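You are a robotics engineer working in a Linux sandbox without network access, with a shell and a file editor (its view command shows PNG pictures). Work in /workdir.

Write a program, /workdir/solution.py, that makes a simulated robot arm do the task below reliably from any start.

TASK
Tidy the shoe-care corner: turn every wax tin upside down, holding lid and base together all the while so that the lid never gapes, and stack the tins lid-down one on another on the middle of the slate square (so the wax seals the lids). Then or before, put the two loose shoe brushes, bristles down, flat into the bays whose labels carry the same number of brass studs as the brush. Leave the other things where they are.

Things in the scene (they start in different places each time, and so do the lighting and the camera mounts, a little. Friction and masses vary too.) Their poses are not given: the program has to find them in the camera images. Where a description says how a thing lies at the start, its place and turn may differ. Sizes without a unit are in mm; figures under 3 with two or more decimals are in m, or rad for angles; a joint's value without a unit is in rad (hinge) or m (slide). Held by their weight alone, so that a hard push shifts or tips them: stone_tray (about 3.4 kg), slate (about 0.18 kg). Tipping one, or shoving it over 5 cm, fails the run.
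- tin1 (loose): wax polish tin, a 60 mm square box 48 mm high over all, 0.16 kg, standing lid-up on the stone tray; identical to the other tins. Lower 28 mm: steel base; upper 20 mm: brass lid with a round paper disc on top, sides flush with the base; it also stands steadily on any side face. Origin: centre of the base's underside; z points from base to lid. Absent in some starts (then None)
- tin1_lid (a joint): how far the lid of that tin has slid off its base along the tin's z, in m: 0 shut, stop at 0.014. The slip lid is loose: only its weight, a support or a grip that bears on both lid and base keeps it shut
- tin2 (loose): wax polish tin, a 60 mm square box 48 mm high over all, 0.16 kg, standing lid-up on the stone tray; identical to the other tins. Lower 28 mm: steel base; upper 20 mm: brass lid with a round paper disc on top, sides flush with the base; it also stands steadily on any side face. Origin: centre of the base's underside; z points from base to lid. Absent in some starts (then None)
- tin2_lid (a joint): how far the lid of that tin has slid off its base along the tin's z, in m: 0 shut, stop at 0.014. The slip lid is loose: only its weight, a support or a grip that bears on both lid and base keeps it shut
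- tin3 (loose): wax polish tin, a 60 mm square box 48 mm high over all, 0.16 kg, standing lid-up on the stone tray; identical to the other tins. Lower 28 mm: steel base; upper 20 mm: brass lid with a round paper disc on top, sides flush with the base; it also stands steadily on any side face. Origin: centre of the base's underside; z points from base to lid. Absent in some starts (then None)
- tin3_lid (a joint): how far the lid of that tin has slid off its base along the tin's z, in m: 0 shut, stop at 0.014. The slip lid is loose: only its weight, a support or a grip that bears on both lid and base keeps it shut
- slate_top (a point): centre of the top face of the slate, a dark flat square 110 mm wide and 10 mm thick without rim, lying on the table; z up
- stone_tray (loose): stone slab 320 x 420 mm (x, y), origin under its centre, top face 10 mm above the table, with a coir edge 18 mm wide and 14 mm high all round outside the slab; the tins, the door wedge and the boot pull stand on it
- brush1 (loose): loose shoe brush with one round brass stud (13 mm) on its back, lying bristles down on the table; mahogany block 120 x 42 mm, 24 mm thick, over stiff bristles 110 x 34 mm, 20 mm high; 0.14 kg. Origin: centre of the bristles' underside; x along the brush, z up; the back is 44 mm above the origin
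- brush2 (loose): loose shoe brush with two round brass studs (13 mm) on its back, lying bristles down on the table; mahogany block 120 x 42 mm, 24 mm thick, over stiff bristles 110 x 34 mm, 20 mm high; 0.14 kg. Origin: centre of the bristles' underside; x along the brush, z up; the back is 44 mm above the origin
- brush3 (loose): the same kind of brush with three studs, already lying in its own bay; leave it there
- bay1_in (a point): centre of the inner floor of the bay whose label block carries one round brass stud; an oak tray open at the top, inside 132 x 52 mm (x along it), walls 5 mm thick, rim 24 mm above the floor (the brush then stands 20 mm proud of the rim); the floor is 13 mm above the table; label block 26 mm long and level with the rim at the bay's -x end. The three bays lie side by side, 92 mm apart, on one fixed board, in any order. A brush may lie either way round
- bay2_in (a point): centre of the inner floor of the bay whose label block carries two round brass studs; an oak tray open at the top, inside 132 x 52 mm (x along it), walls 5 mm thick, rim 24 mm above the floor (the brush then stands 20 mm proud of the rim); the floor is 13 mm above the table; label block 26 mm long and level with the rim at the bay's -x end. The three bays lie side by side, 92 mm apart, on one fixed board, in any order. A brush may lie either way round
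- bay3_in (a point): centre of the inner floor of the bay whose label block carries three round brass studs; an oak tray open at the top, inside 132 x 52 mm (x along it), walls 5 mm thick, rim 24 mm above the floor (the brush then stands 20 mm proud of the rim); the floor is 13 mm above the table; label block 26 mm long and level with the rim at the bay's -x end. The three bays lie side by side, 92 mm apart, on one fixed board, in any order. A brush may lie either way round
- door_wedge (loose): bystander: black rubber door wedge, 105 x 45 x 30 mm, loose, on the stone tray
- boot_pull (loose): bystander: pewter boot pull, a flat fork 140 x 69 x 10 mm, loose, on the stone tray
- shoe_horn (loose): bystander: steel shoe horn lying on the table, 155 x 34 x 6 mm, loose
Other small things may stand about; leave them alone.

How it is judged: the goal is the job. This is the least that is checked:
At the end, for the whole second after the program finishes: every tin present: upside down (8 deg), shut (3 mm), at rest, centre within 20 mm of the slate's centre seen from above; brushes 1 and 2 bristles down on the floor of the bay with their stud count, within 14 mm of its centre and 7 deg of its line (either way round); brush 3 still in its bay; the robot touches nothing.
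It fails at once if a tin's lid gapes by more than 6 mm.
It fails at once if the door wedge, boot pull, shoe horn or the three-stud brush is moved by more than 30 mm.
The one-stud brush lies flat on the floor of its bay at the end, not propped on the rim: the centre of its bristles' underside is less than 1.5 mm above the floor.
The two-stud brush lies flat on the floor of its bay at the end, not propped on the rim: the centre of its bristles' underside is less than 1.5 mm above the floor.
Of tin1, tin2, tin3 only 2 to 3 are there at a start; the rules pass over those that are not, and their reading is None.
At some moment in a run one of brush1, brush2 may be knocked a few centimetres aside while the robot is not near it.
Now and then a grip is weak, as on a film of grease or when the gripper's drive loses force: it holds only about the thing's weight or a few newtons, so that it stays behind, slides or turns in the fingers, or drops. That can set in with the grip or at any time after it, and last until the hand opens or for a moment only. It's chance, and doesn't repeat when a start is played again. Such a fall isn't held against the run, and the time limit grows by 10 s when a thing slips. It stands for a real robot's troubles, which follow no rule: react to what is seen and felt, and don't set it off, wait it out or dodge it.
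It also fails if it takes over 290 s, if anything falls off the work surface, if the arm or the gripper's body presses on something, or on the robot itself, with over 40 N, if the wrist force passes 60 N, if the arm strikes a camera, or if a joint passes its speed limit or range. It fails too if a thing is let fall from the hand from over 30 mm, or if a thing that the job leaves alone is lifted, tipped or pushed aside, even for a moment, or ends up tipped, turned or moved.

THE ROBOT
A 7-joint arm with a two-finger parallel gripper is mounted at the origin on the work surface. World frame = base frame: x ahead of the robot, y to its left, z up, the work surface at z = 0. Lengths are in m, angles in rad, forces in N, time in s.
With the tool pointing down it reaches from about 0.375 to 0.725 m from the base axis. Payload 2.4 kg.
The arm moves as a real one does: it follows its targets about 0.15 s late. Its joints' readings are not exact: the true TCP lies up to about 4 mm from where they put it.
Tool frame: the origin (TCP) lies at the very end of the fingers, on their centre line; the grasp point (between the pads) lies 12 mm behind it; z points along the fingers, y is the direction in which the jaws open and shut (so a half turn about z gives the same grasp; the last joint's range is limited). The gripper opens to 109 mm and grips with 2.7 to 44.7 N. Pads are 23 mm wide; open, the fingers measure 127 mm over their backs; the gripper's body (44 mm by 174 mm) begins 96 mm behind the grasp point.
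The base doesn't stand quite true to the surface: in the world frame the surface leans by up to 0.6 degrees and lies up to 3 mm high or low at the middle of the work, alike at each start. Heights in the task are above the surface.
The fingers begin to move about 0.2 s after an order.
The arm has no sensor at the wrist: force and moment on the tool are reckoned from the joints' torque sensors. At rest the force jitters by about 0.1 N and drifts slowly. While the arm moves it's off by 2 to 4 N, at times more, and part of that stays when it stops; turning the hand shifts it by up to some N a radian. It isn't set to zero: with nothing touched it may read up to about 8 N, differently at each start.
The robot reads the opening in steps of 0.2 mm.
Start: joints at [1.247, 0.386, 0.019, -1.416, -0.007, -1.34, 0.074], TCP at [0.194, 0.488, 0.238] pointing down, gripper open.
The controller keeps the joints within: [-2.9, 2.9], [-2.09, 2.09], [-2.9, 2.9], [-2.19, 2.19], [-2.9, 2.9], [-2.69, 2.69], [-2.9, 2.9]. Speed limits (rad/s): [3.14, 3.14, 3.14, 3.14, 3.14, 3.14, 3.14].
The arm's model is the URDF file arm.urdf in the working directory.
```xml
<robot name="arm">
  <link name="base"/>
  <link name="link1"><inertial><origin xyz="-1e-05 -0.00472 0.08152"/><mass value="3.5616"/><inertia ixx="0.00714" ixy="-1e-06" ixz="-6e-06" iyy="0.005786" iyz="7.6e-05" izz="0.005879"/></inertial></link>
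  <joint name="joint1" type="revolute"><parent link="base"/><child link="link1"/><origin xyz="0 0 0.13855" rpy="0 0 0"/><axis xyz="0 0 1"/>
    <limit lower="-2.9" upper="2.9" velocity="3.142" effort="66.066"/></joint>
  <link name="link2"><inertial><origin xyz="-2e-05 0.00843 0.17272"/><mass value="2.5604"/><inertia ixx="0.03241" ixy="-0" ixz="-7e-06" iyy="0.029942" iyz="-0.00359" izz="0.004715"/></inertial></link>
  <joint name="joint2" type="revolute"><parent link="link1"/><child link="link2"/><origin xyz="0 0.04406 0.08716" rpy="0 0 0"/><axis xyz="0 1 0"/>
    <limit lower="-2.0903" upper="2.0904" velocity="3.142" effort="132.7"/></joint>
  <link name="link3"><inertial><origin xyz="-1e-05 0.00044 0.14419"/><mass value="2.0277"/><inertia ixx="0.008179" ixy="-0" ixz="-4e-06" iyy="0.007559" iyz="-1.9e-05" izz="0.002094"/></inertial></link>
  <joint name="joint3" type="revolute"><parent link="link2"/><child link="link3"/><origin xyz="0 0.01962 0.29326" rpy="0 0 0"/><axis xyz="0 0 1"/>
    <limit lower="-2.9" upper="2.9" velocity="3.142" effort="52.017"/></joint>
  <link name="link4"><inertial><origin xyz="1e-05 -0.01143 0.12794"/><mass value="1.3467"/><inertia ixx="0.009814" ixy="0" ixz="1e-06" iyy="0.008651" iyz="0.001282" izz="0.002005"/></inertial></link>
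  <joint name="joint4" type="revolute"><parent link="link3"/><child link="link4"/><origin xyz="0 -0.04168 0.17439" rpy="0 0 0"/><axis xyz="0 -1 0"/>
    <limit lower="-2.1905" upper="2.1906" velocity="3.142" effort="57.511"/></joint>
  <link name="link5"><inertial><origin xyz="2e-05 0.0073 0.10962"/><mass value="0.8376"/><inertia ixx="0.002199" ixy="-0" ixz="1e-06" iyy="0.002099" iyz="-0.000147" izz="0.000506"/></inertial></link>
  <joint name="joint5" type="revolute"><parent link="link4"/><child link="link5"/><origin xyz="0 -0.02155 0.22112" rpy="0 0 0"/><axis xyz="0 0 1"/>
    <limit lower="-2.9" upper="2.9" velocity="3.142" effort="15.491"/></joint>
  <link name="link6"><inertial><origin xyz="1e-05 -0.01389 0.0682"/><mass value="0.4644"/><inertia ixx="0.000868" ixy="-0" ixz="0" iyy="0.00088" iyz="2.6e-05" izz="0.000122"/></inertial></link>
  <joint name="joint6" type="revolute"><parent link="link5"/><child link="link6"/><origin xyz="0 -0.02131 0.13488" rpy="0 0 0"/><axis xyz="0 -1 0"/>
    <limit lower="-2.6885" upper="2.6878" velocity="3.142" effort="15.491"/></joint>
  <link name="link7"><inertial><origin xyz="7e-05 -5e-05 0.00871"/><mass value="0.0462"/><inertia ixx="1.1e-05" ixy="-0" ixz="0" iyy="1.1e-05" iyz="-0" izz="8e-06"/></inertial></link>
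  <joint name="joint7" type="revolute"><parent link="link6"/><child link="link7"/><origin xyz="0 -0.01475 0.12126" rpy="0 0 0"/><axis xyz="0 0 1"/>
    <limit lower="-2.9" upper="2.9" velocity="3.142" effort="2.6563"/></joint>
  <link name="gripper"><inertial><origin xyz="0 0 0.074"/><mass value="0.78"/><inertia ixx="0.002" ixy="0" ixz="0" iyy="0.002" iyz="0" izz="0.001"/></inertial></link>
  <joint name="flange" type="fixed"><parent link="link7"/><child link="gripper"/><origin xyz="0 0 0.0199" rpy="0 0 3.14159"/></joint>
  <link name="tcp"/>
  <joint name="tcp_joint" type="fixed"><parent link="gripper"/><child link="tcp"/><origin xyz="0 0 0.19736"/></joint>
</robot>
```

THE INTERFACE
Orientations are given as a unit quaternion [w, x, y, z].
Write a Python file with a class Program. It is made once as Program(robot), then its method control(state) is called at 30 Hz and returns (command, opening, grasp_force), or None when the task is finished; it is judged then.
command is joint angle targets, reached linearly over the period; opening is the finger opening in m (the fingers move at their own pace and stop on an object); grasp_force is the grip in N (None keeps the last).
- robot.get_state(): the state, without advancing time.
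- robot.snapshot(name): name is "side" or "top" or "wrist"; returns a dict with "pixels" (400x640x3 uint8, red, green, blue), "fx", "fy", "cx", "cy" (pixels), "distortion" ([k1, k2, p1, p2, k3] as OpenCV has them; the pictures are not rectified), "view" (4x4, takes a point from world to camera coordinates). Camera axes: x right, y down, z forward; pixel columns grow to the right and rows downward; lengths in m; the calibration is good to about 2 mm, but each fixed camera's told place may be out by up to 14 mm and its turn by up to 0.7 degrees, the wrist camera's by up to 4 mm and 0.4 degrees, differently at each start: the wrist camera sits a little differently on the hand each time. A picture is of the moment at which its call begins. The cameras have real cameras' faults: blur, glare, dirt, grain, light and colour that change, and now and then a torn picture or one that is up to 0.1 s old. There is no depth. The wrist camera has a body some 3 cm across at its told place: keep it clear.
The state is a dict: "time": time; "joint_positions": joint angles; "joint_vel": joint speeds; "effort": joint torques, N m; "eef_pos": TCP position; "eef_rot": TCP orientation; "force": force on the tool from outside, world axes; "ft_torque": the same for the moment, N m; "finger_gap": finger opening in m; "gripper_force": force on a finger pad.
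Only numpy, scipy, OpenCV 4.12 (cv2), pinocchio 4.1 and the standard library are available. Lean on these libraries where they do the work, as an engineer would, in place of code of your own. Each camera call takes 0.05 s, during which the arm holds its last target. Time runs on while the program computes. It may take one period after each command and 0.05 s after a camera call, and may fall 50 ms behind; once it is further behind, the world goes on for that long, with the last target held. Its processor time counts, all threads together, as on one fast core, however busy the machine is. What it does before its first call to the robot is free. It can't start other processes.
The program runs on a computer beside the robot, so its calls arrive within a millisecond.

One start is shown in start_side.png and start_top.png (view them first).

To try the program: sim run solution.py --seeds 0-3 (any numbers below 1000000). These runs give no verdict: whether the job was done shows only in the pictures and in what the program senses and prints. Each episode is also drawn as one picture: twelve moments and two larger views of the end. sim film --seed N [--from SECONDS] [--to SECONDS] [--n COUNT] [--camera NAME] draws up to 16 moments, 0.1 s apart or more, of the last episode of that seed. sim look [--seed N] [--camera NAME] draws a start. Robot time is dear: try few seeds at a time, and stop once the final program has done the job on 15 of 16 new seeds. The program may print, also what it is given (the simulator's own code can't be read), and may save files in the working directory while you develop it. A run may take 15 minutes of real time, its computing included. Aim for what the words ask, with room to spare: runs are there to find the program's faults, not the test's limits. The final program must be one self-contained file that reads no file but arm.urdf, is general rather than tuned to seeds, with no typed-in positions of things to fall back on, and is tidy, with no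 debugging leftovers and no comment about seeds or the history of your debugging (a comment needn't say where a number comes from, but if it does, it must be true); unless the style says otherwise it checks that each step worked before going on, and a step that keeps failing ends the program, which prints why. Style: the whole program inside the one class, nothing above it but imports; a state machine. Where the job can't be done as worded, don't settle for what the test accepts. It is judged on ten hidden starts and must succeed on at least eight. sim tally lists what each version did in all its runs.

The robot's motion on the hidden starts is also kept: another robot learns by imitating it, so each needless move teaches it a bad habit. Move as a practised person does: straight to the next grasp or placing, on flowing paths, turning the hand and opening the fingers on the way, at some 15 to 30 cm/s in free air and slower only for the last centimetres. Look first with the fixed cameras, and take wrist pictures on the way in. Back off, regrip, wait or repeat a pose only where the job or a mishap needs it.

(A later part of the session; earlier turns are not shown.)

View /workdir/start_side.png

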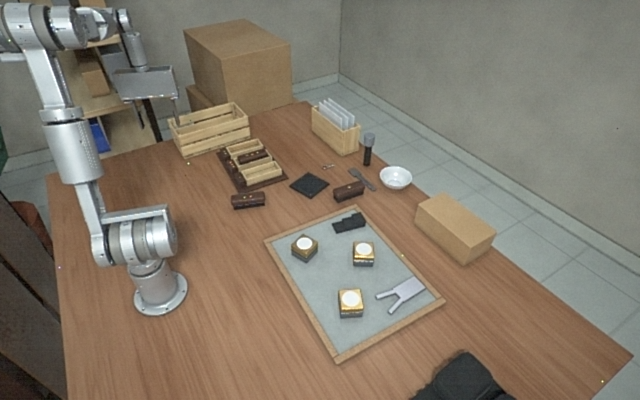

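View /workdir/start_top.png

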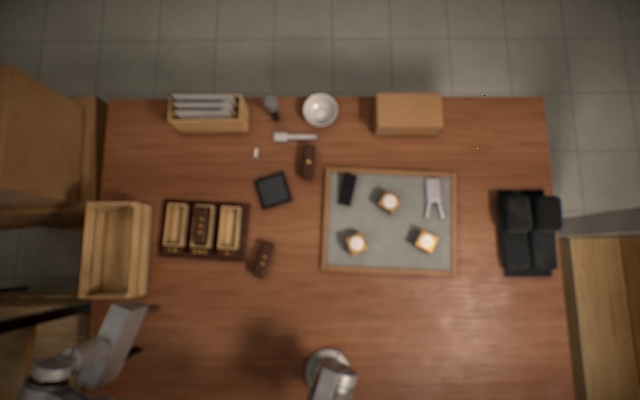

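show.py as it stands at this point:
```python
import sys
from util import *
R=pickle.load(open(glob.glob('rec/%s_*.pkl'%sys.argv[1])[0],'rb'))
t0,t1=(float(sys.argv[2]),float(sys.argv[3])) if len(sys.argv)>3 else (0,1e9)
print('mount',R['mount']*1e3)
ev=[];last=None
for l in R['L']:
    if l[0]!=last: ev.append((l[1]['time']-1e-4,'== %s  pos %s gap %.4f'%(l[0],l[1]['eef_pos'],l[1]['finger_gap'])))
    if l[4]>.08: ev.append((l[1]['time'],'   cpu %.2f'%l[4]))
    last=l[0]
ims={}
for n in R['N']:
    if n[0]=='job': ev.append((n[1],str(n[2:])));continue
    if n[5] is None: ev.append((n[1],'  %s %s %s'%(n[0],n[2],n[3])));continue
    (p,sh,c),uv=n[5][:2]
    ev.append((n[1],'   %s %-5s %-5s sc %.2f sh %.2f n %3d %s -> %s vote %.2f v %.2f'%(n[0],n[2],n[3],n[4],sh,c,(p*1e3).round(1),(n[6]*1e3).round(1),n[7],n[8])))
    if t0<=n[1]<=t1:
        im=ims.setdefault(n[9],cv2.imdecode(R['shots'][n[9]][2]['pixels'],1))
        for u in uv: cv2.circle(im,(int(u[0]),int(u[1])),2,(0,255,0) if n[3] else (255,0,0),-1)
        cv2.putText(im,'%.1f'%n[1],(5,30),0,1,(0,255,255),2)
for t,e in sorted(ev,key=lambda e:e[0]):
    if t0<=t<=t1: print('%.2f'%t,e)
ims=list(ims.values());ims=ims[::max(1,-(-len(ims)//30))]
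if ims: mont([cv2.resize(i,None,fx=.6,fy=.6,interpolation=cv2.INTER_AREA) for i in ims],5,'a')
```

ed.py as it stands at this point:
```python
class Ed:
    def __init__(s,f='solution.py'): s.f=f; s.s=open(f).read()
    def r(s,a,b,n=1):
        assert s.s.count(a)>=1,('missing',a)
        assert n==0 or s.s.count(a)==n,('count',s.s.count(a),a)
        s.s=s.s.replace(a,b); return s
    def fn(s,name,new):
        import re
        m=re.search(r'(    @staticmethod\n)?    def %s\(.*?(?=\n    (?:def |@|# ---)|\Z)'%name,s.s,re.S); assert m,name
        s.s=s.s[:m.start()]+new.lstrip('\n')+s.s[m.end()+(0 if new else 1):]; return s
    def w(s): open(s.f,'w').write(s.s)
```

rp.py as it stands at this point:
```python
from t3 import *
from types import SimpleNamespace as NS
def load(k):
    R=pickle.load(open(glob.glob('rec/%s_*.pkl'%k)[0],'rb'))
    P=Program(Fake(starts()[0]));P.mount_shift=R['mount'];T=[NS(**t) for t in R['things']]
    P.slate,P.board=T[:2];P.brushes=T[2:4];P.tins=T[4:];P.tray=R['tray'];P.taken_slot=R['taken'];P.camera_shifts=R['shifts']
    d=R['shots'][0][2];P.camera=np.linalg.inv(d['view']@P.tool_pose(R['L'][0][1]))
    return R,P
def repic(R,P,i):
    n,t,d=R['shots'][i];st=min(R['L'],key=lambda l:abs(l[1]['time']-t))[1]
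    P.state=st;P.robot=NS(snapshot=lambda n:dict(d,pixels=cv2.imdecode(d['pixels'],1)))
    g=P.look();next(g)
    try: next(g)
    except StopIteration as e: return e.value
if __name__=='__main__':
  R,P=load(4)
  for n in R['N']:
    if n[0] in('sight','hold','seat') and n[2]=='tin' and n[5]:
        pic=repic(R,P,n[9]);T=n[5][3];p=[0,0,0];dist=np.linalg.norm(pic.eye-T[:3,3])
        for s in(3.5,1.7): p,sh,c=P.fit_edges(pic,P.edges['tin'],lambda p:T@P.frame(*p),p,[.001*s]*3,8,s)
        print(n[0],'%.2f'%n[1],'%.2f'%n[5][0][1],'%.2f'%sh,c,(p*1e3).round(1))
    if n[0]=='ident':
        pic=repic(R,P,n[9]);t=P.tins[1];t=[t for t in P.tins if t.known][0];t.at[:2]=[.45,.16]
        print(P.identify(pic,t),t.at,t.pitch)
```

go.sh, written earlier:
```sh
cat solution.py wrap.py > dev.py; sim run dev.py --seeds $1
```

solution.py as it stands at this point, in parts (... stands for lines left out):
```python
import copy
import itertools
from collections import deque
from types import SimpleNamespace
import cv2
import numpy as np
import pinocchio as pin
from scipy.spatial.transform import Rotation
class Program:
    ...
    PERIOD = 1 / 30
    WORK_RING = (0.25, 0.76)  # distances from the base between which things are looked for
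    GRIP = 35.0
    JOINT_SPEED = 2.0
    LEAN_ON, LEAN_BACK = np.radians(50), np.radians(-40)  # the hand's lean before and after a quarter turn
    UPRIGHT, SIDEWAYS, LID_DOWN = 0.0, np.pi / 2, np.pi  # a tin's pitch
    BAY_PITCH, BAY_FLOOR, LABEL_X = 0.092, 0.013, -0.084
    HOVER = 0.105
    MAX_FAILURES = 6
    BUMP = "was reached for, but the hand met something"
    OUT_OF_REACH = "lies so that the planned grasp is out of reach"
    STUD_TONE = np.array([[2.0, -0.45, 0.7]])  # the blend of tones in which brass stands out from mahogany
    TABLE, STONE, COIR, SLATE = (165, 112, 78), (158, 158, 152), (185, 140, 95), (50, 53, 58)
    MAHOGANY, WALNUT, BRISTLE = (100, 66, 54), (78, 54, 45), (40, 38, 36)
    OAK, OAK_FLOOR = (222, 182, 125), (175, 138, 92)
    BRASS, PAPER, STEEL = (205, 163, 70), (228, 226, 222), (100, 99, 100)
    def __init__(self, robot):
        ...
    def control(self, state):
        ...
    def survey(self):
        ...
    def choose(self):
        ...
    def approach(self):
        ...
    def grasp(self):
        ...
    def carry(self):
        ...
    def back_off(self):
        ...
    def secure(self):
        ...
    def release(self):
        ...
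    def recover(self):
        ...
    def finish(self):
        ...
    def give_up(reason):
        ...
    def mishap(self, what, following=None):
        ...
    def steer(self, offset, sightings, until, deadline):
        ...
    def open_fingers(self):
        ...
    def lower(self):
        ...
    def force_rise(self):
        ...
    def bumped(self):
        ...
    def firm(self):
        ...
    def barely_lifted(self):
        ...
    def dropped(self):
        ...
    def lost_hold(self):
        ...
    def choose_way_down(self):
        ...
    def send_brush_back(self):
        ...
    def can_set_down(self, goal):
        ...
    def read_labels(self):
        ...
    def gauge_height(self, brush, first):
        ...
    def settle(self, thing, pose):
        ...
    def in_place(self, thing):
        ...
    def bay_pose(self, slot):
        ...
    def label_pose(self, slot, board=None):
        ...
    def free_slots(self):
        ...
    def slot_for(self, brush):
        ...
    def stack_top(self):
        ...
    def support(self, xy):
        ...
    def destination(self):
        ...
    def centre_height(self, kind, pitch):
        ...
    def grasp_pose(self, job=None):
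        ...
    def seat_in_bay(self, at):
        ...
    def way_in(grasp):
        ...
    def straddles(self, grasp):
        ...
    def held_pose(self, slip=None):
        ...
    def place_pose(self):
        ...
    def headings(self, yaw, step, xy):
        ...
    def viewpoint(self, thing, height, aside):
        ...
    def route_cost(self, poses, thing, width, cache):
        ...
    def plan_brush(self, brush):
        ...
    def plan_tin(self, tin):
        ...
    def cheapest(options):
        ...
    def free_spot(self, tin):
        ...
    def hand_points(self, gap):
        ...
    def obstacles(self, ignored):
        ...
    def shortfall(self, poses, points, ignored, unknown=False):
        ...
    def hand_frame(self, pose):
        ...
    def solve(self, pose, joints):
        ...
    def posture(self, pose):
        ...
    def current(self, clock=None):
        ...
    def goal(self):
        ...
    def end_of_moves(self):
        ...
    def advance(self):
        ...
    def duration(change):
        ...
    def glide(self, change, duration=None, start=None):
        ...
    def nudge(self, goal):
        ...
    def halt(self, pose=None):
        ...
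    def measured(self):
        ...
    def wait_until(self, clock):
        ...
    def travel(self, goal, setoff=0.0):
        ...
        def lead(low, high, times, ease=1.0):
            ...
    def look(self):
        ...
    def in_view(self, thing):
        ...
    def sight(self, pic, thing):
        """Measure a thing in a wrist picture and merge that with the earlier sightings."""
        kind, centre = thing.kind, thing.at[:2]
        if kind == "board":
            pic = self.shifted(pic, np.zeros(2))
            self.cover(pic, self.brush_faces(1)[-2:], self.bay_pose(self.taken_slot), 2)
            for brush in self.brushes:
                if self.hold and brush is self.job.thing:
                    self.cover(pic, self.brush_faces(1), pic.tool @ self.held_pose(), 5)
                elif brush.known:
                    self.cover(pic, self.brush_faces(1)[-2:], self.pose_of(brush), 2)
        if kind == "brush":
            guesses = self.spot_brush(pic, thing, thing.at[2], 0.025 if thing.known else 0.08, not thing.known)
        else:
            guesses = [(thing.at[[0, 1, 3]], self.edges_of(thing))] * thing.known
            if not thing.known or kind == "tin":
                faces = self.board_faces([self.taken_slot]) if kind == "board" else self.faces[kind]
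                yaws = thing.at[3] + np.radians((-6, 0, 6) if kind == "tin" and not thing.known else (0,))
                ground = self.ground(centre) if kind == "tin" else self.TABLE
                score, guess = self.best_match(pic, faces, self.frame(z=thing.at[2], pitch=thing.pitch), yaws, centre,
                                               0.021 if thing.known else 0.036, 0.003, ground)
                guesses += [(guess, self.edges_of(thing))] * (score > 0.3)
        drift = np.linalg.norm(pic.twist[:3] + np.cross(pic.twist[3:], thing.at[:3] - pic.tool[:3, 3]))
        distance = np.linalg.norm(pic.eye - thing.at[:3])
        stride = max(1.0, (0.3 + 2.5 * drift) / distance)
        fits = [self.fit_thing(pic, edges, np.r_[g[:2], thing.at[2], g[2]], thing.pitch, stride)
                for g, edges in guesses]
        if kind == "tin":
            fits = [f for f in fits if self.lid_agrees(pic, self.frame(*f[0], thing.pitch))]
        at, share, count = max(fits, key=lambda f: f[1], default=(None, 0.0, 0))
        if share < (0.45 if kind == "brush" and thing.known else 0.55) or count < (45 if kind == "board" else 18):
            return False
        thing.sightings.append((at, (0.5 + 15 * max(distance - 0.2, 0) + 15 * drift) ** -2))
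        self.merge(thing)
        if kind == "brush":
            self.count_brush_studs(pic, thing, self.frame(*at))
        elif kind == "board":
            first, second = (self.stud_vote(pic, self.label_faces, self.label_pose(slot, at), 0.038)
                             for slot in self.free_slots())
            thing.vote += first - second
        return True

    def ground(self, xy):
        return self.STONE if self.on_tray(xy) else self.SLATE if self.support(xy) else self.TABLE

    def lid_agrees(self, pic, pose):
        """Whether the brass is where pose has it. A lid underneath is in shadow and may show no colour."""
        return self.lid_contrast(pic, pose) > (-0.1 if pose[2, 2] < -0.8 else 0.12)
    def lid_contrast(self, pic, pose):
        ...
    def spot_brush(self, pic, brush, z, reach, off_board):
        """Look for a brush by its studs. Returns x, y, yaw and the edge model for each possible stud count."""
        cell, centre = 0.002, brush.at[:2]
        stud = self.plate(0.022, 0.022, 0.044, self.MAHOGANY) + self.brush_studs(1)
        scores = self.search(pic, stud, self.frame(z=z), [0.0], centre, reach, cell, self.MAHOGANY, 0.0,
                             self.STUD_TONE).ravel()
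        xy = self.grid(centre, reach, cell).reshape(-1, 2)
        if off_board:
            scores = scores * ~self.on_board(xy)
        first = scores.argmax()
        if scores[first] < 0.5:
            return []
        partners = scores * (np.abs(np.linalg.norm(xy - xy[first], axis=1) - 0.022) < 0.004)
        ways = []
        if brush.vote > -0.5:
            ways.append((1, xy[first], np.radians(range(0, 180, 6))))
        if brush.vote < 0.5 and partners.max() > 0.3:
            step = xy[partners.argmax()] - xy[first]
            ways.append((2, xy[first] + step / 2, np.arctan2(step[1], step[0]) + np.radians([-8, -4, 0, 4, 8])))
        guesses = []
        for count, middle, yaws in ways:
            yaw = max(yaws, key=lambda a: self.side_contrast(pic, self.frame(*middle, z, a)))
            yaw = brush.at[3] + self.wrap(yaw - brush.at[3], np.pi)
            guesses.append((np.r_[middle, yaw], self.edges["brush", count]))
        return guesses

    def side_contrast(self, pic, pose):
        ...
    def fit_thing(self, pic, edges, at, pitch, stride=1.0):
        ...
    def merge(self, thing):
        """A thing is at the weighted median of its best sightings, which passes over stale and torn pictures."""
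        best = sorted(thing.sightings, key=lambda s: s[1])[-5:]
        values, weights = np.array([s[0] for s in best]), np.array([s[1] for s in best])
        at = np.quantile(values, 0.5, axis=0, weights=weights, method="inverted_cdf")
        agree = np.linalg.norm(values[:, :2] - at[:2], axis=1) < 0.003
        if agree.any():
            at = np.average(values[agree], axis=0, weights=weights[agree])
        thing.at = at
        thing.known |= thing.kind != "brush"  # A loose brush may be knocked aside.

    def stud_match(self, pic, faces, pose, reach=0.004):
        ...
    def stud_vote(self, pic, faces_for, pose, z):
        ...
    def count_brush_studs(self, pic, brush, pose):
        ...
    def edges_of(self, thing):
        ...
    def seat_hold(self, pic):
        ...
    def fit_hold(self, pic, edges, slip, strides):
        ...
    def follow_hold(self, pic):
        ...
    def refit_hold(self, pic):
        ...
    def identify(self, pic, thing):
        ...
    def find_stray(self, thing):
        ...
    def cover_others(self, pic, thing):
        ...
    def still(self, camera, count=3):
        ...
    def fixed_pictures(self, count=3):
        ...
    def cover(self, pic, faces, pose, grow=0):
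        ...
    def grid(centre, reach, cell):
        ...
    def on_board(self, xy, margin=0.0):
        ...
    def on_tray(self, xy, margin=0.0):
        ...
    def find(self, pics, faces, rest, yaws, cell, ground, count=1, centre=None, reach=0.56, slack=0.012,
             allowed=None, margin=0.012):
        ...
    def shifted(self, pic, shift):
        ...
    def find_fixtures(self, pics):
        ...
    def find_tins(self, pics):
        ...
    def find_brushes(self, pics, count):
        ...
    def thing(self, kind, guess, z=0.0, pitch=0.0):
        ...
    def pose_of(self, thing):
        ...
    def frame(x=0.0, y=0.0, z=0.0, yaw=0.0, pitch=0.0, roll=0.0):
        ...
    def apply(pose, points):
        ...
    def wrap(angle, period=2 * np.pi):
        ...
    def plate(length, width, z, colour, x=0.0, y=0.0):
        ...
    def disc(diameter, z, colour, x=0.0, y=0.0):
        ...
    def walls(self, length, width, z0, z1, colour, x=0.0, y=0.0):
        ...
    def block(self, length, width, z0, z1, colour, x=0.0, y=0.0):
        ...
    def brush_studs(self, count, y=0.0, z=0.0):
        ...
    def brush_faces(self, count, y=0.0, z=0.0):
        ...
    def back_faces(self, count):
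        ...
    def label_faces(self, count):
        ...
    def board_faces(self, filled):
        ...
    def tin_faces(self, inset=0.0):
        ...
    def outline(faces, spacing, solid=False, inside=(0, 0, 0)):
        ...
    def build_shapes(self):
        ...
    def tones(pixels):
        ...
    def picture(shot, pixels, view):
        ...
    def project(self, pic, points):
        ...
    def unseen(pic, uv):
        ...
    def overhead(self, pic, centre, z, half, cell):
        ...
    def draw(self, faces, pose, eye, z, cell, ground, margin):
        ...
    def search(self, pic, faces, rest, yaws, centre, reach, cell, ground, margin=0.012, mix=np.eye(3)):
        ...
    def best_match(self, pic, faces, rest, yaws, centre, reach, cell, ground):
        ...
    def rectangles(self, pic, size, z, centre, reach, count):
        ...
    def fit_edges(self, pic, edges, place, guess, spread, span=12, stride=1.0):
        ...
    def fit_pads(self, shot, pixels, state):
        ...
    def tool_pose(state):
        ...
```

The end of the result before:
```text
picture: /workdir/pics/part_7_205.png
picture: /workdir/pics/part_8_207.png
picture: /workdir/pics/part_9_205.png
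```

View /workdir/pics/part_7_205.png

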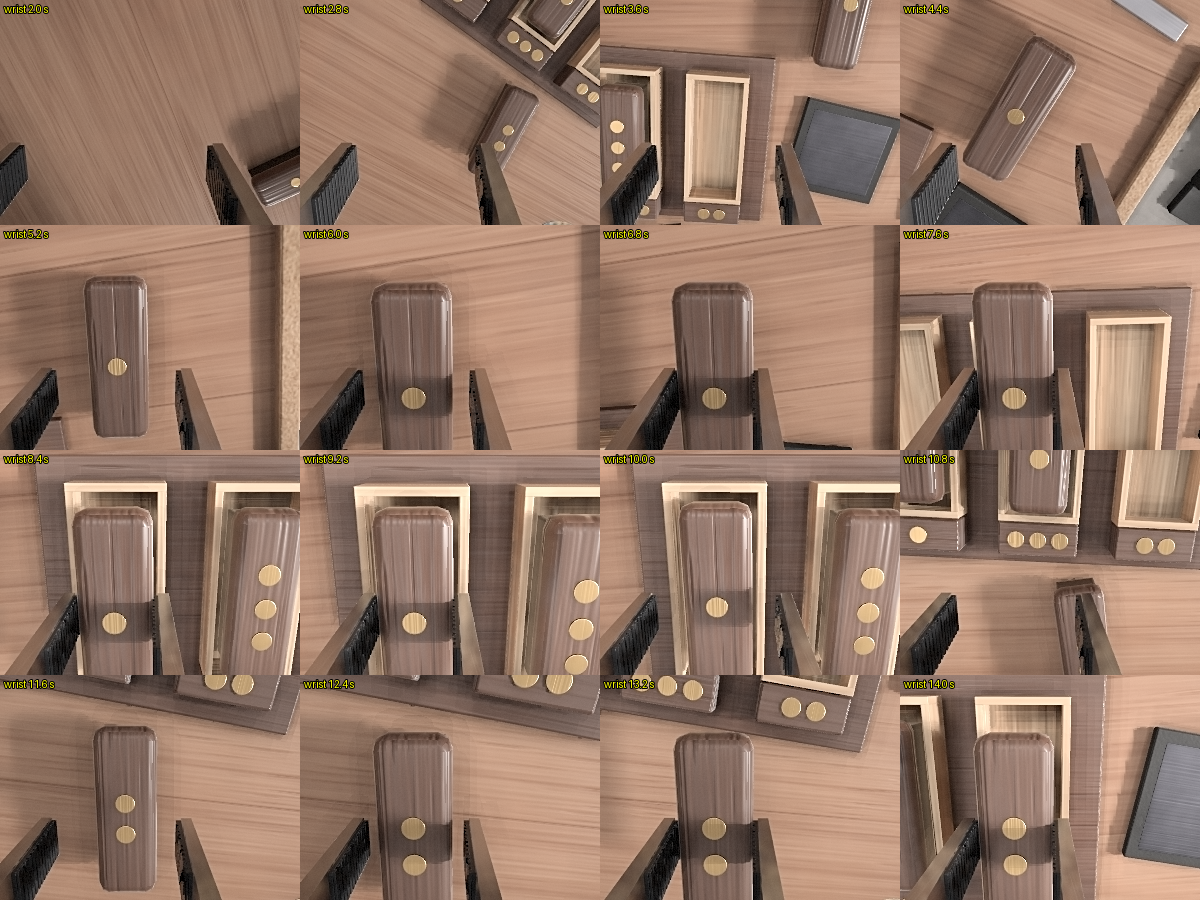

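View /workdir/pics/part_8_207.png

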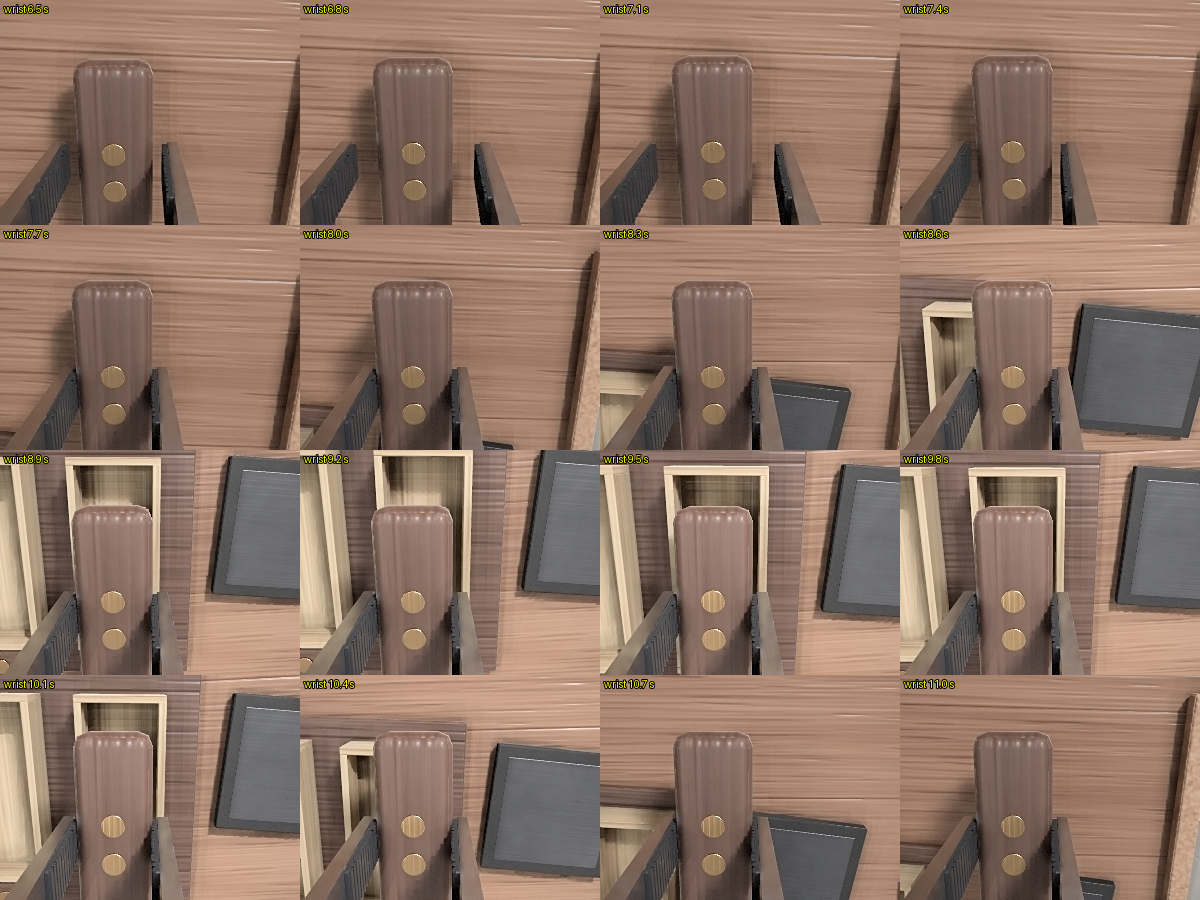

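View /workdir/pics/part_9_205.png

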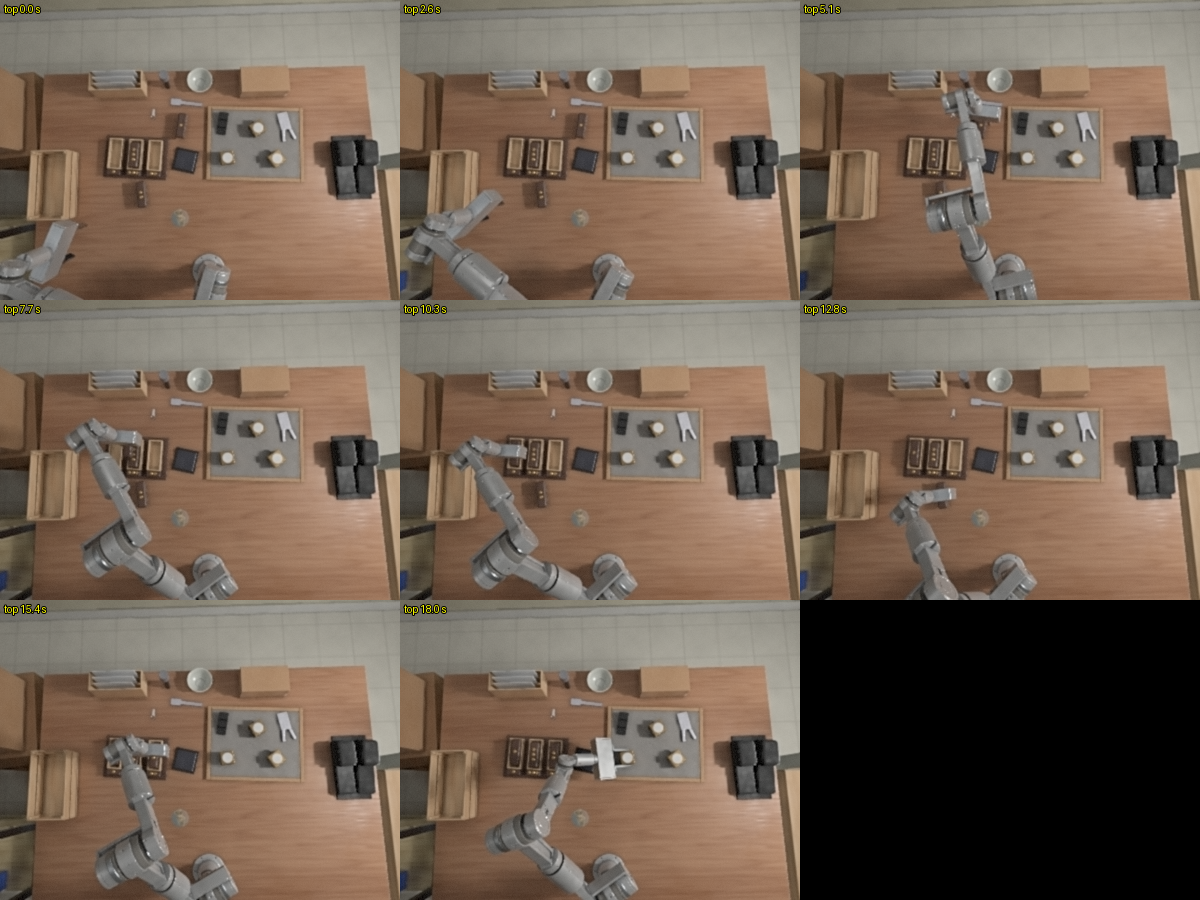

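```bash
cd /workdir && sh go.sh 205 | grep -v drawn; sh go.sh 207 | grep -v drawn; python show.py 29 0 10 | grep -v "hold brush True"; cp pics/a.png pics/b.png; python show.py 28 0 6
```

View /workdir/pics/a.png

View /workdir/pics/b.png

```text
seed 205: ran (51.26 s, 1.51 s of it while the program computed)
  peaks (forces smoothed over 0.04 s; joint_speed as a share of its limit): {'wrist_N': 12.22, 'joint_speed': 0.8}
  printed:
    Done: 3 tins stacked lid-down, both brushes in their bays.
    rec/28_13.pkl
1 run
seed 207: ran (38.88 s, 2.34 s of it while the program computed)
  peaks (forces smoothed over 0.04 s; joint_speed as a share of its limit): {'wrist_N': 6.78, 'joint_speed': 0.25}
  printed:
    7.8 s: the brush has studs that could not be matched to a label.
    13.8 s: the brush has studs that could not be matched to a label.
    20.0 s: the brush has studs that could not be matched to a label.
    26.3 s: the brush has studs that could not be matched to a label.
    32.5 s: the brush has studs that could not be matched to a label.
    32.6 s: the brush slipped out of the fingers.
    Stopped: a brush could not be put in its place in 6 tries.
    rec/29_16.pkl
1 run
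mount [ 2.8737 -2.5529 -1.0703]
0.00    cpu 1.53
0.00 ('brush', 'bay', array([0.635, 0.12 , 0.   , 0.   ]), array([ 0., -3.,  0.]))
2.58    sight board True  sc 0.32 sh 0.67 n  46 [507.8 328.1 -93. ] -> [507.8 328.1   0.  -93. ] vote 0.00 v 0.28
2.79    sight board True  sc 0.00 sh 0.65 n  93 [502.3 328.3 -83.5] -> [502.3 328.3   0.  -83.5] vote 0.00 v 0.27
3.01    sight board True  sc 0.00 sh 0.69 n 144 [504.6 331.5 -77. ] -> [502.3 328.3   0.  -83.5] vote 0.00 v 0.35
3.23    sight board True  sc 0.00 sh 0.74 n 216 [505.  334.2 -78.7] -> [504.8 332.9   0.  -77.9] vote 0.00 v 0.36
3.44    sight board True  sc 0.00 sh 0.62 n 219 [510.2 336.  -84.1] -> [504.8 332.9   0.  -77.9] vote 0.00 v 0.36
3.44    sight slate True  sc 0.78 sh 1.00 n  50 [ 530.5  106.4 -158. ] -> [ 530.5  106.4    0.  -158. ] vote 0.00 v 0.36
3.66    sight brush True  sc 0.00 sh 0.64 n  33 [651.1 115.  156.9] -> [651.1 115.    0.  156.9] vote 0.00 v 0.30
3.66    sight board True  sc 0.00 sh 0.69 n 144 [504.  336.2 -95.5] -> [504.5 334.1   0.  -84.7] vote 0.00 v 0.30
3.88    sight brush True  sc 0.00 sh 0.90 n  59 [664.6 114.5  42.4] -> [664.6 114.5   0.   42.4] vote -0.59 v 0.25
3.88    sight board True  sc 0.00 sh 0.65 n  60 [502.2 336.3 -59.7] -> [503.5 335.7   0.  -76.4] vote 0.00 v 0.25
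4.09    sight brush True  sc 0.00 sh 0.89 n  72 [663.4 115.5  33.2] -> [664.  115.    0.   37.8] vote -1.05 v 0.27
4.09    sight slate True  sc 0.00 sh 1.00 n  22 [ 525.1  108.2 -151.5] -> [ 525.1  108.2    0.  -151.5] vote 0.00 v 0.27
4.24    sight brush True  sc 0.00 sh 0.88 n  72 [662.7 116.   24.7] -> [663.3 115.5   0.   31.5] vote -1.62 v 0.17
4.46    sight brush True  sc 0.00 sh 0.92 n  72 [662.3 116.2  28.6] -> [662.9 115.8   0.   30.2] vote -2.28 v 0.14
4.67    sight brush True  sc 0.00 sh 0.83 n  65 [662.3 115.9  31.3] -> [662.6 115.9   0.   30.7] vote -2.98 v 0.09
4.99 == grasp  pos [0.6628 0.1158 0.037 ] gap 0.0679
5.46 == carry  pos [0.6627 0.1159 0.0331] gap 0.0418
5.46    seat brush True  sc 0.00 sh 0.92 n  50 [-0.6] -> [-0.6 -0.  -0. ] vote 0.00 v 34.90
7.58    sight board True  sc 0.00 sh 0.67 n 102 [502.7 335.4 -66.4] -> [503.  335.5   0.  -70.5] vote 0.00 v 0.05
7.66    sight board True  sc 0.00 sh 0.69 n  98 [502.8 335.1 -67.7] -> [502.9 335.3   0.  -69.2] vote 0.00 v 0.01
7.74    sight board True  sc 0.00 sh 0.68 n  95 [502.7 335.1 -67. ] -> [502.8 335.3   0.  -68.1] vote 0.00 v 0.00
7.83    sight board True  sc 0.00 sh 0.68 n  97 [502.7 335.1 -66.9] -> [502.7 335.2   0.  -66.7] vote 0.00 v 0.00
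mount [ 2.7081 -2.0485 -2.4612]
0.00    cpu 1.67
0.00 ('brush', 'bay', array([0.66 , 0.118, 0.   , 0.   ]), array([ 0., -3.,  0.]))
2.55   sight board False
2.77    sight board True  sc 0.33 sh 0.93 n  75 [533.5 327.1 -84.7] -> [533.5 327.1   0.  -84.7] vote -0.19 v 0.28
2.98    sight board True  sc 0.00 sh 0.97 n 127 [533.4 329.5 -83.1] -> [533.5 328.3   0.  -83.9] vote -1.02 v 0.35
3.20    sight board True  sc 0.00 sh 0.89 n 208 [532.9 331.3 -93. ] -> [533.3 329.3   0.  -87. ] vote -1.59 v 0.37
3.42    sight slate True  sc 0.77 sh 1.00 n  47 [ 502.7   98.9 1316.9] -> [ 502.7   98.9    0.  1316.9] vote 0.00 v 0.37
3.63    sight brush True  sc 0.00 sh 0.90 n  40 [ 666.   110.5 -148. ] -> [ 666.   110.5    0.  -148. ] vote 0.57 v 0.31
3.63    sight slate True  sc 0.00 sh 1.00 n  43 [ 501.3  100.  1316.4] -> [ 502.    99.5    0.  1316.6] vote 0.00 v 0.31
3.85    sight brush True  sc 0.00 sh 0.79 n  48 [ 665.7  110.9 -171.2] -> [ 665.8  110.7    0.  -161.9] vote 1.04 v 0.25
3.85    sight slate True  sc 0.00 sh 1.00 n  29 [ 499.5  100.4 1321.8] -> [ 500.9   99.9    0.  1318.9] vote 0.00 v 0.25
4.07    sight brush True  sc 0.00 sh 0.89 n  56 [ 665.1  111.2 -167. ] -> [ 665.5  110.9    0.  -164. ] vote 1.40 v 0.23
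4.22    sight brush True  sc 0.00 sh 0.96 n  56 [ 665.   111.2 -165.5] -> [ 665.3  111.1    0.  -164.7] vote 2.04 v 0.14
4.43    sight brush True  sc 0.00 sh 0.98 n  56 [ 664.8  111.3 -164.5] -> [ 665.1  111.2    0.  -164.6] vote 2.43 v 0.14
4.65    sight brush True  sc 0.00 sh 0.98 n  49 [ 664.6  111.5 -163.3] -> [ 664.9  111.4    0.  -164.8] vote 2.72 v 0.09
4.97 == grasp  pos [0.665  0.1112 0.0369] gap 0.0679
5.43 == carry  pos [0.665  0.1113 0.0331] gap 0.0418
5.43    seat brush True  sc 0.00 sh 0.91 n  33 [-0.6] -> [-0.6 -0.  -0. ] vote 0.00 v 34.86
5.68    hold brush True  sc 0.00 sh 0.91 n  33 [ 0.4  0.1 -0.5] -> [-0.6 -0.  -0. ] vote 0.00 v 34.86
5.90    hold brush True  sc 0.00 sh 0.91 n  33 [ 0.3  0.  -1. ] -> [-0.6 -0.  -0. ] vote 0.00 v 34.86
```

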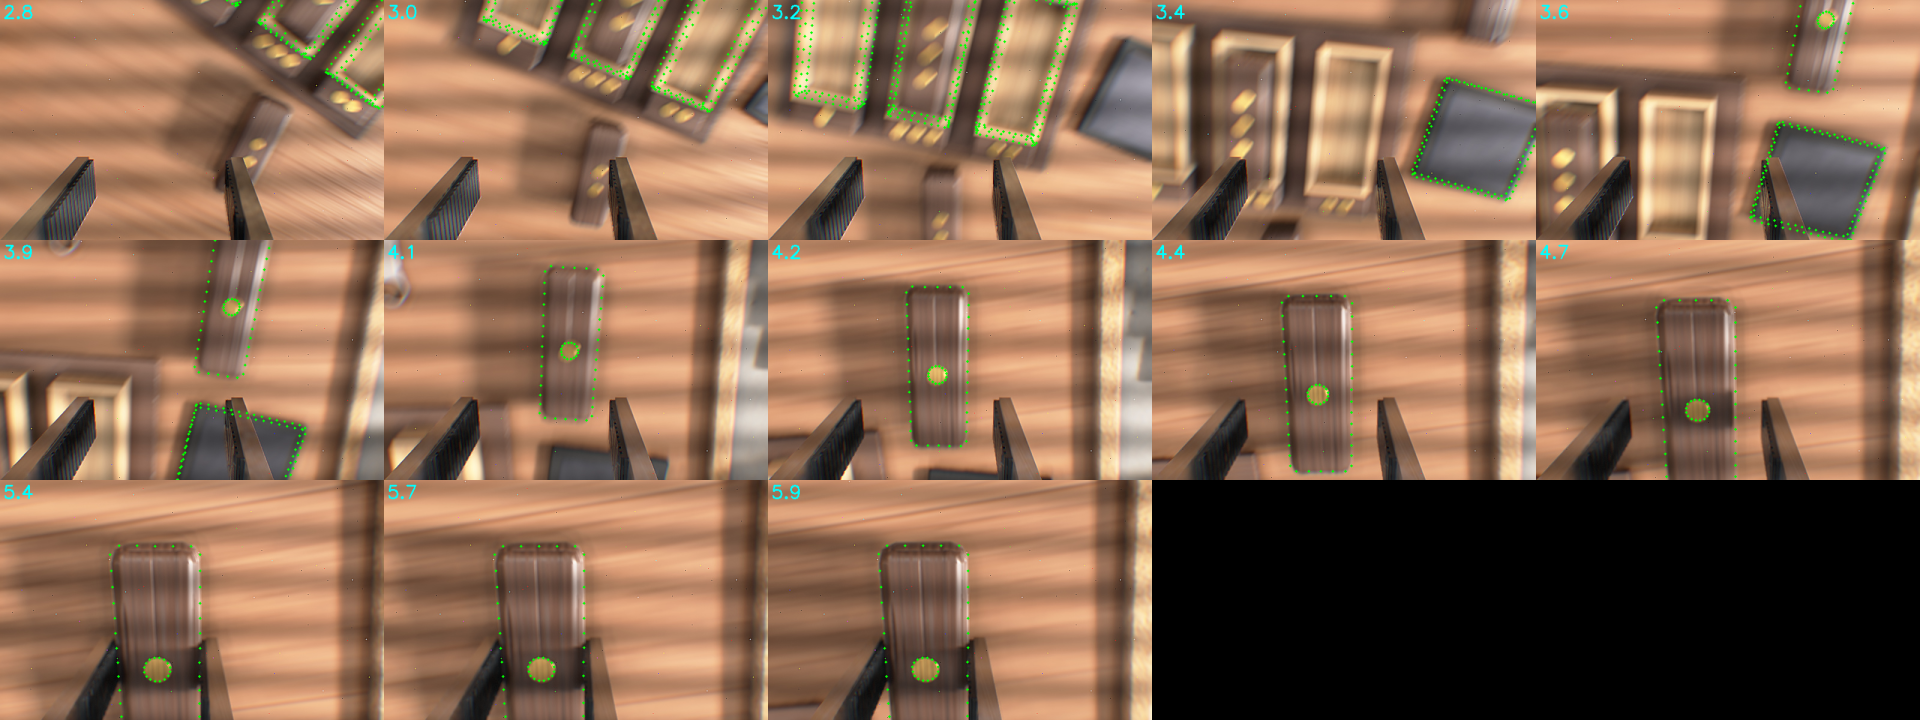

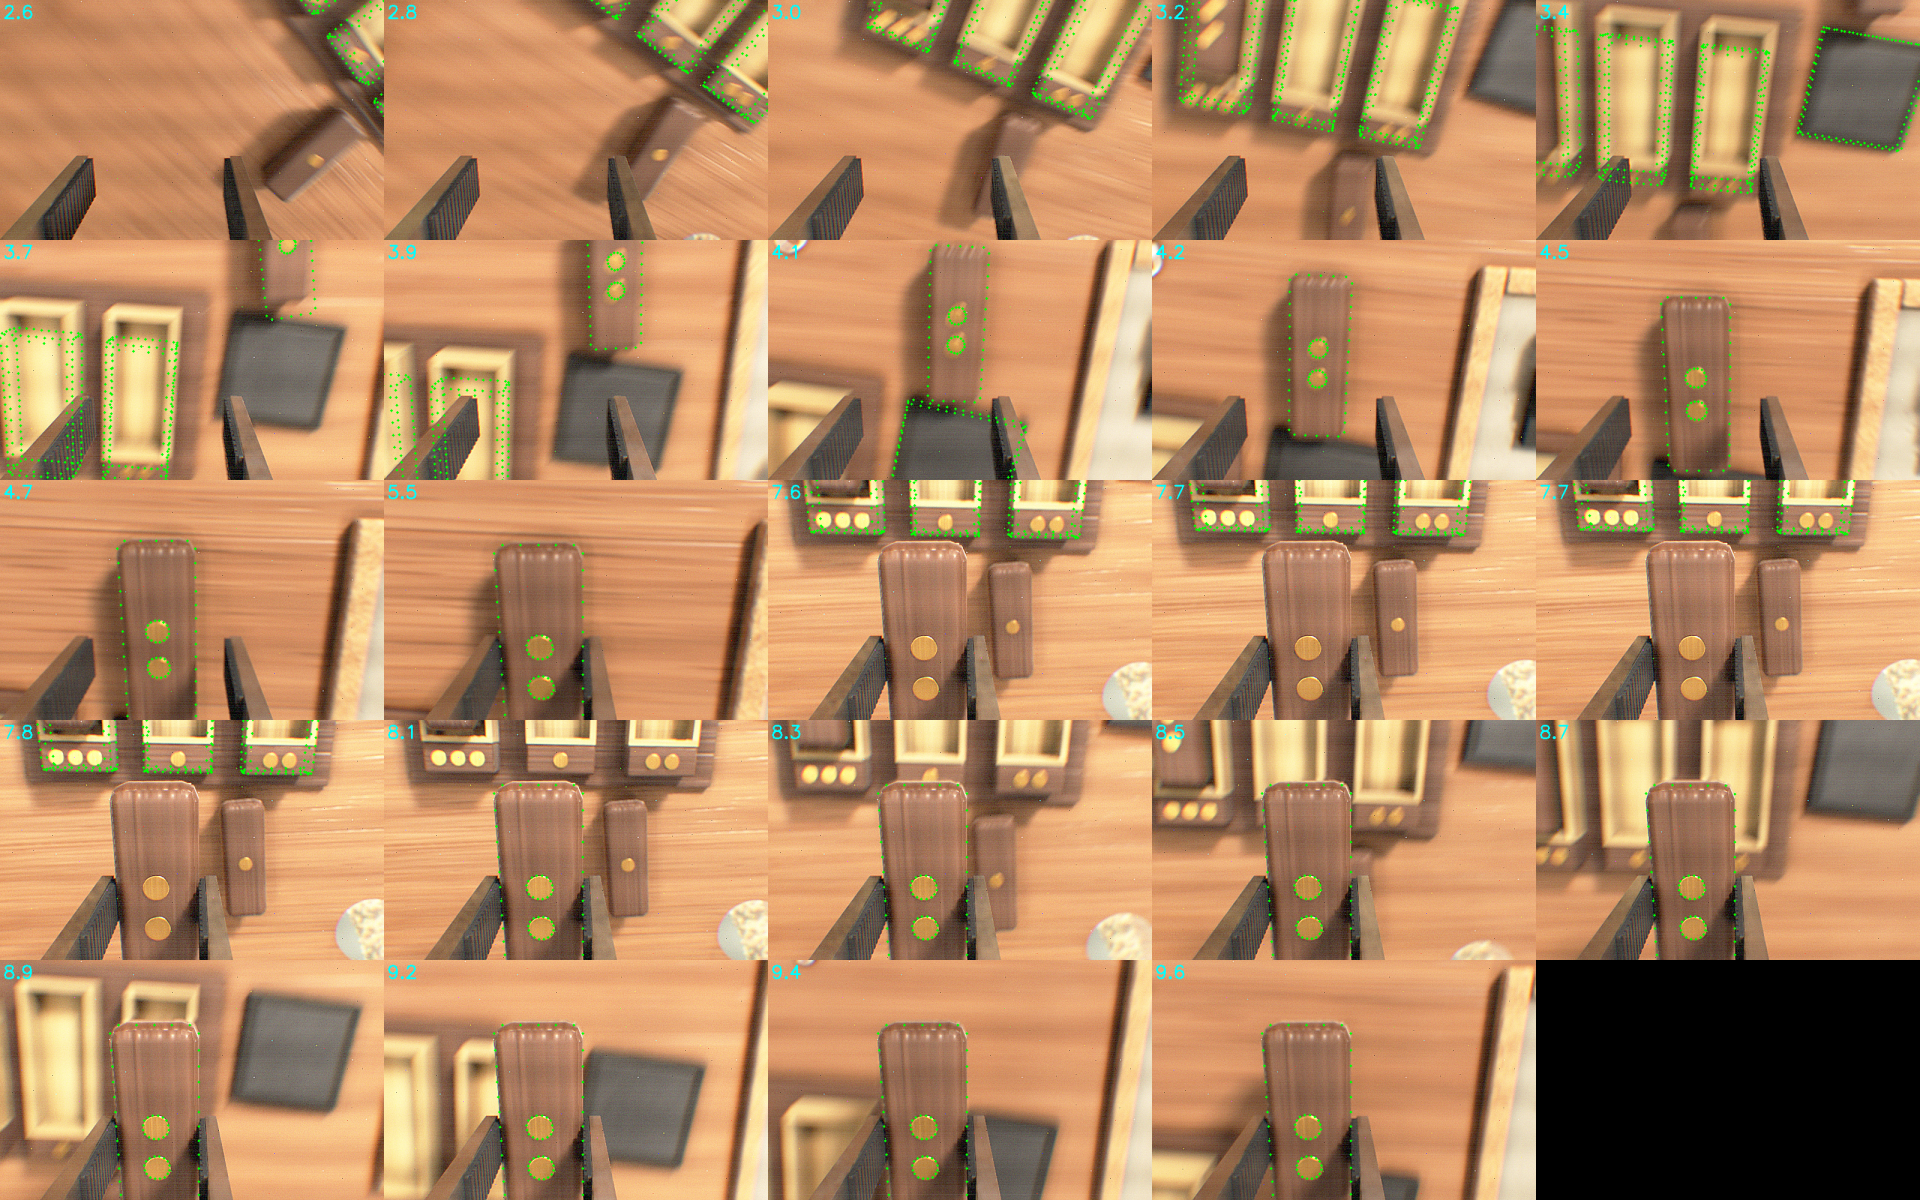

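```bash
cd /workdir && cp solution.py sol_v20.py && cat > e7.py <<'E'
from ed import Ed
e=Ed()
e.r('''        at, share, count = max(fits, key=lambda f: f[1], default=(None, 0.0, 0))
        if share < (0.45 if kind == "brush" and thing.known else 0.55) or count < (45 if kind == "board" else 18):
            return False
''','''        at, share, count = max(fits, key=lambda f: f[1], default=(None, 0.0, 0))
        if kind == "board" and share < 0.82 and count >= 45:
            at, share, count = self.refit_board(pic, (at, share, count), stride)
        if share < (0.45 if kind == "brush" and thing.known else 0.55) or count < (45 if kind == "board" else 18):
            return False
        if kind == "brush" and not thing.known and abs(at[3] - thing.at[3]) > 0.35 and (share < 0.75 or count < 45):
            return False  # Only a good view is believed when it shows a brush much turned.
''')
e.r('''    def ground(self, xy):''','''    def refit_board(self, pic, fit, stride):
        """The bays' long sides also fit when the ends don't. A clearly better fit along them replaces all before."""
        at = fit[0]
        along = np.array([np.cos(at[3]), np.sin(at[3]), 0.0, 0.0])
        best = max((self.fit_thing(pic, self.edges["board"], at + shift * along, 0.0, stride)
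                    for shift in (-0.02, 0.02)), key=lambda f: f[1])
        if best[1] < max(fit[1] + 0.1, 0.75) or best[2] < 60:
            return fit
        if np.linalg.norm(best[0][:2] - self.board.at[:2]) > 0.012:
            self.board.sightings.clear()
        return best

    def ground(self, xy):''')
e.r('''            yaw = brush.at[3] + self.wrap(yaw - brush.at[3], np.pi)
''','''            yaw = planned + self.wrap(yaw - planned, np.pi)
''')
e.r('''        guesses = []
        for count, middle, yaws in ways:''','''        guesses, planned = [], self.job.heading - self.job.quarter
        for count, middle, yaws in ways:''')
e.r('''        agree = np.linalg.norm(values[:, :2] - at[:2], axis=1) < 0.003
''','''        agree = (np.linalg.norm(values[:, :2] - at[:2], axis=1) < 0.003) & (np.abs(values[:, 3] - at[3]) < 0.1)
''')
e.w()
E
python e7.py; awk 'length>120{print NR": "$0}' solution.py; cat > t12.py <<'E'
from rp import *
import time,sys
for k in list(range(6,19))+list(range(21,30)):
    R,P=load(k); true=P.board.at.copy(); tv=P.board.vote
    if k==29: true[0]+=.02
    for b in P.brushes: b.known=False
    home=np.r_[P.board.home[:2],true[3]]
    t1=min(l[1]['time'] for l in R['L'] if l[0]=='grasp')
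    o=[];tm=0
    for d in ((0,0),(-.012,0),(.012,0),(-.024,0),(.024,0)):
        P.board=P.thing('board',home)
        if d[0]: P.board.at[:2]=true[:2]+d; P.board.known=True; P.board.sightings=[(P.board.at.copy(),.02)]
        for n in R['N']:
            if n[0]=='sight' and n[2]=='board' and n[1]<t1:
                pic=repic(R,P,n[9]);t=time.process_time();P.sight(pic,P.board);tm=max(tm,time.process_time()-t)
        o.append('%s v%.1f'%(((P.board.at-true)[:2]*1e3).round(),P.board.vote*np.sign(tv or 1)))
    print(k,*o,'t %.3f'%tm,sep=' | ')
E
python t12.py
```

```text
6 | [-0. -3.] v1.5 | [-12.   0.] v1.5 | [ 3. -4.] v1.5 | [-0. -3.] v1.5 | [-0. -3.] v1.5 | t 0.026
7 | [-2. -0.] v1.9 | [-4.  1.] v1.0 | [-1. -1.] v2.0 | [-4.  1.] v1.0 | [-2. -0.] v2.0 | t 0.026
8 | [-1. -0.] v2.0 | [-1. -1.] v2.3 | [-1. -0.] v2.4 | [-1. -1.] v2.3 | [-1.  0.] v2.4 | t 0.025
9 | [-1. -4.] v1.8 | [-4. -0.] v1.6 | [-1. -3.] v1.8 | [-10.   2.] v1.1 | [-0. -4.] v1.8 | t 0.023
10 | [-0.  1.] v1.8 | [-2.  2.] v1.8 | [0. 1.] v2.1 | [-0.  1.] v1.8 | [-0.  1.] v1.8 | t 0.040
11 | [1. 3.] v2.0 | [-3.  2.] v2.0 | [0. 2.] v2.3 | [1. 3.] v2.0 | [1. 3.] v2.0 | t 0.026
12 | [ 0. -2.] v2.0 | [ 0. -1.] v2.1 | [ 1. -1.] v2.1 | [ 0. -1.] v2.0 | [ 1. -1.] v2.2 | t 0.025
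13 | [-1. -3.] v2.2 | [-1. -2.] v2.2 | [ 0. -3.] v2.3 | [-1. -3.] v2.2 | [ 0. -3.] v2.3 | t 0.025
14 | [-2. -2.] v2.0 | [-12.   0.] v1.6 | [12.  0.] v1.4 | [-2. -3.] v1.5 | [2. 0.] v1.9 | t 0.026
15 | [-0.  1.] v3.9 | [-0.  1.] v3.8 | [-0.  2.] v4.0 | [-0.  1.] v3.9 | [-0.  2.] v4.1 | t 0.031
16 | [-0. -1.] v1.8 | [-13.  -1.] v1.3 | [-0. -0.] v1.9 | [-0. -1.] v1.6 | [ 0. -1.] v2.1 | t 0.022
17 | [-1. -2.] v1.8 | [-12.   0.] v1.2 | [-0. -2.] v1.8 | [-1. -2.] v1.8 | [-0. -2.] v1.8 | t 0.025
18 | [ 0. -1.] v2.0 | [-0. -2.] v2.4 | [ 1. -2.] v2.4 | [ 0. -2.] v2.3 | [ 1. -2.] v2.4 | t 0.022
21 | [-0.  3.] v2.1 | [-0.  3.] v2.7 | [-0.  3.] v3.0 | [-0.  3.] v2.7 | [-0.  3.] v2.7 | t 0.033
22 | [-1. -1.] v1.8 | [-0. -1.] v2.2 | [-1. -1.] v2.2 | [-1. -1.] v1.8 | [7. 0.] v1.6 | t 0.023
23 | [0. 2.] v1.7 | [0. 2.] v2.3 | [1. 2.] v2.6 | [0. 2.] v2.3 | [0. 2.] v2.3 | t 0.023
24 | [1. 3.] v1.2 | [1. 3.] v2.7 | [1. 3.] v3.0 | [1. 3.] v2.7 | [1. 3.] v2.7 | t 0.033
25 | [0. 0.] v2.2 | [0. 0.] v2.2 | [1. 0.] v2.5 | [0. 0.] v2.2 | [2. 0.] v2.0 | t 0.030
26 | [1. 2.] v1.2 | [1. 2.] v1.9 | [1. 2.] v2.0 | [1. 2.] v1.9 | [5. 1.] v0.9 | t 0.036
27 | [ 1. -0.] v2.4 | [ 1. -0.] v2.4 | [2. 0.] v2.4 | [ 1. -0.] v2.4 | [ 2. -1.] v2.4 | t 0.025
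28 | [-1. -2.] v1.6 | [-1. -2.] v1.6 | [-1. -1.] v1.6 | [-1. -3.] v1.6 | [-1. -2.] v1.6 | t 0.018
29 | [10. -1.] v-2.4 | [10. -1.] v-2.4 | [10. -1.] v-2.5 | [10. -1.] v-2.4 | [10. -1.] v-2.5 | t 0.025
```

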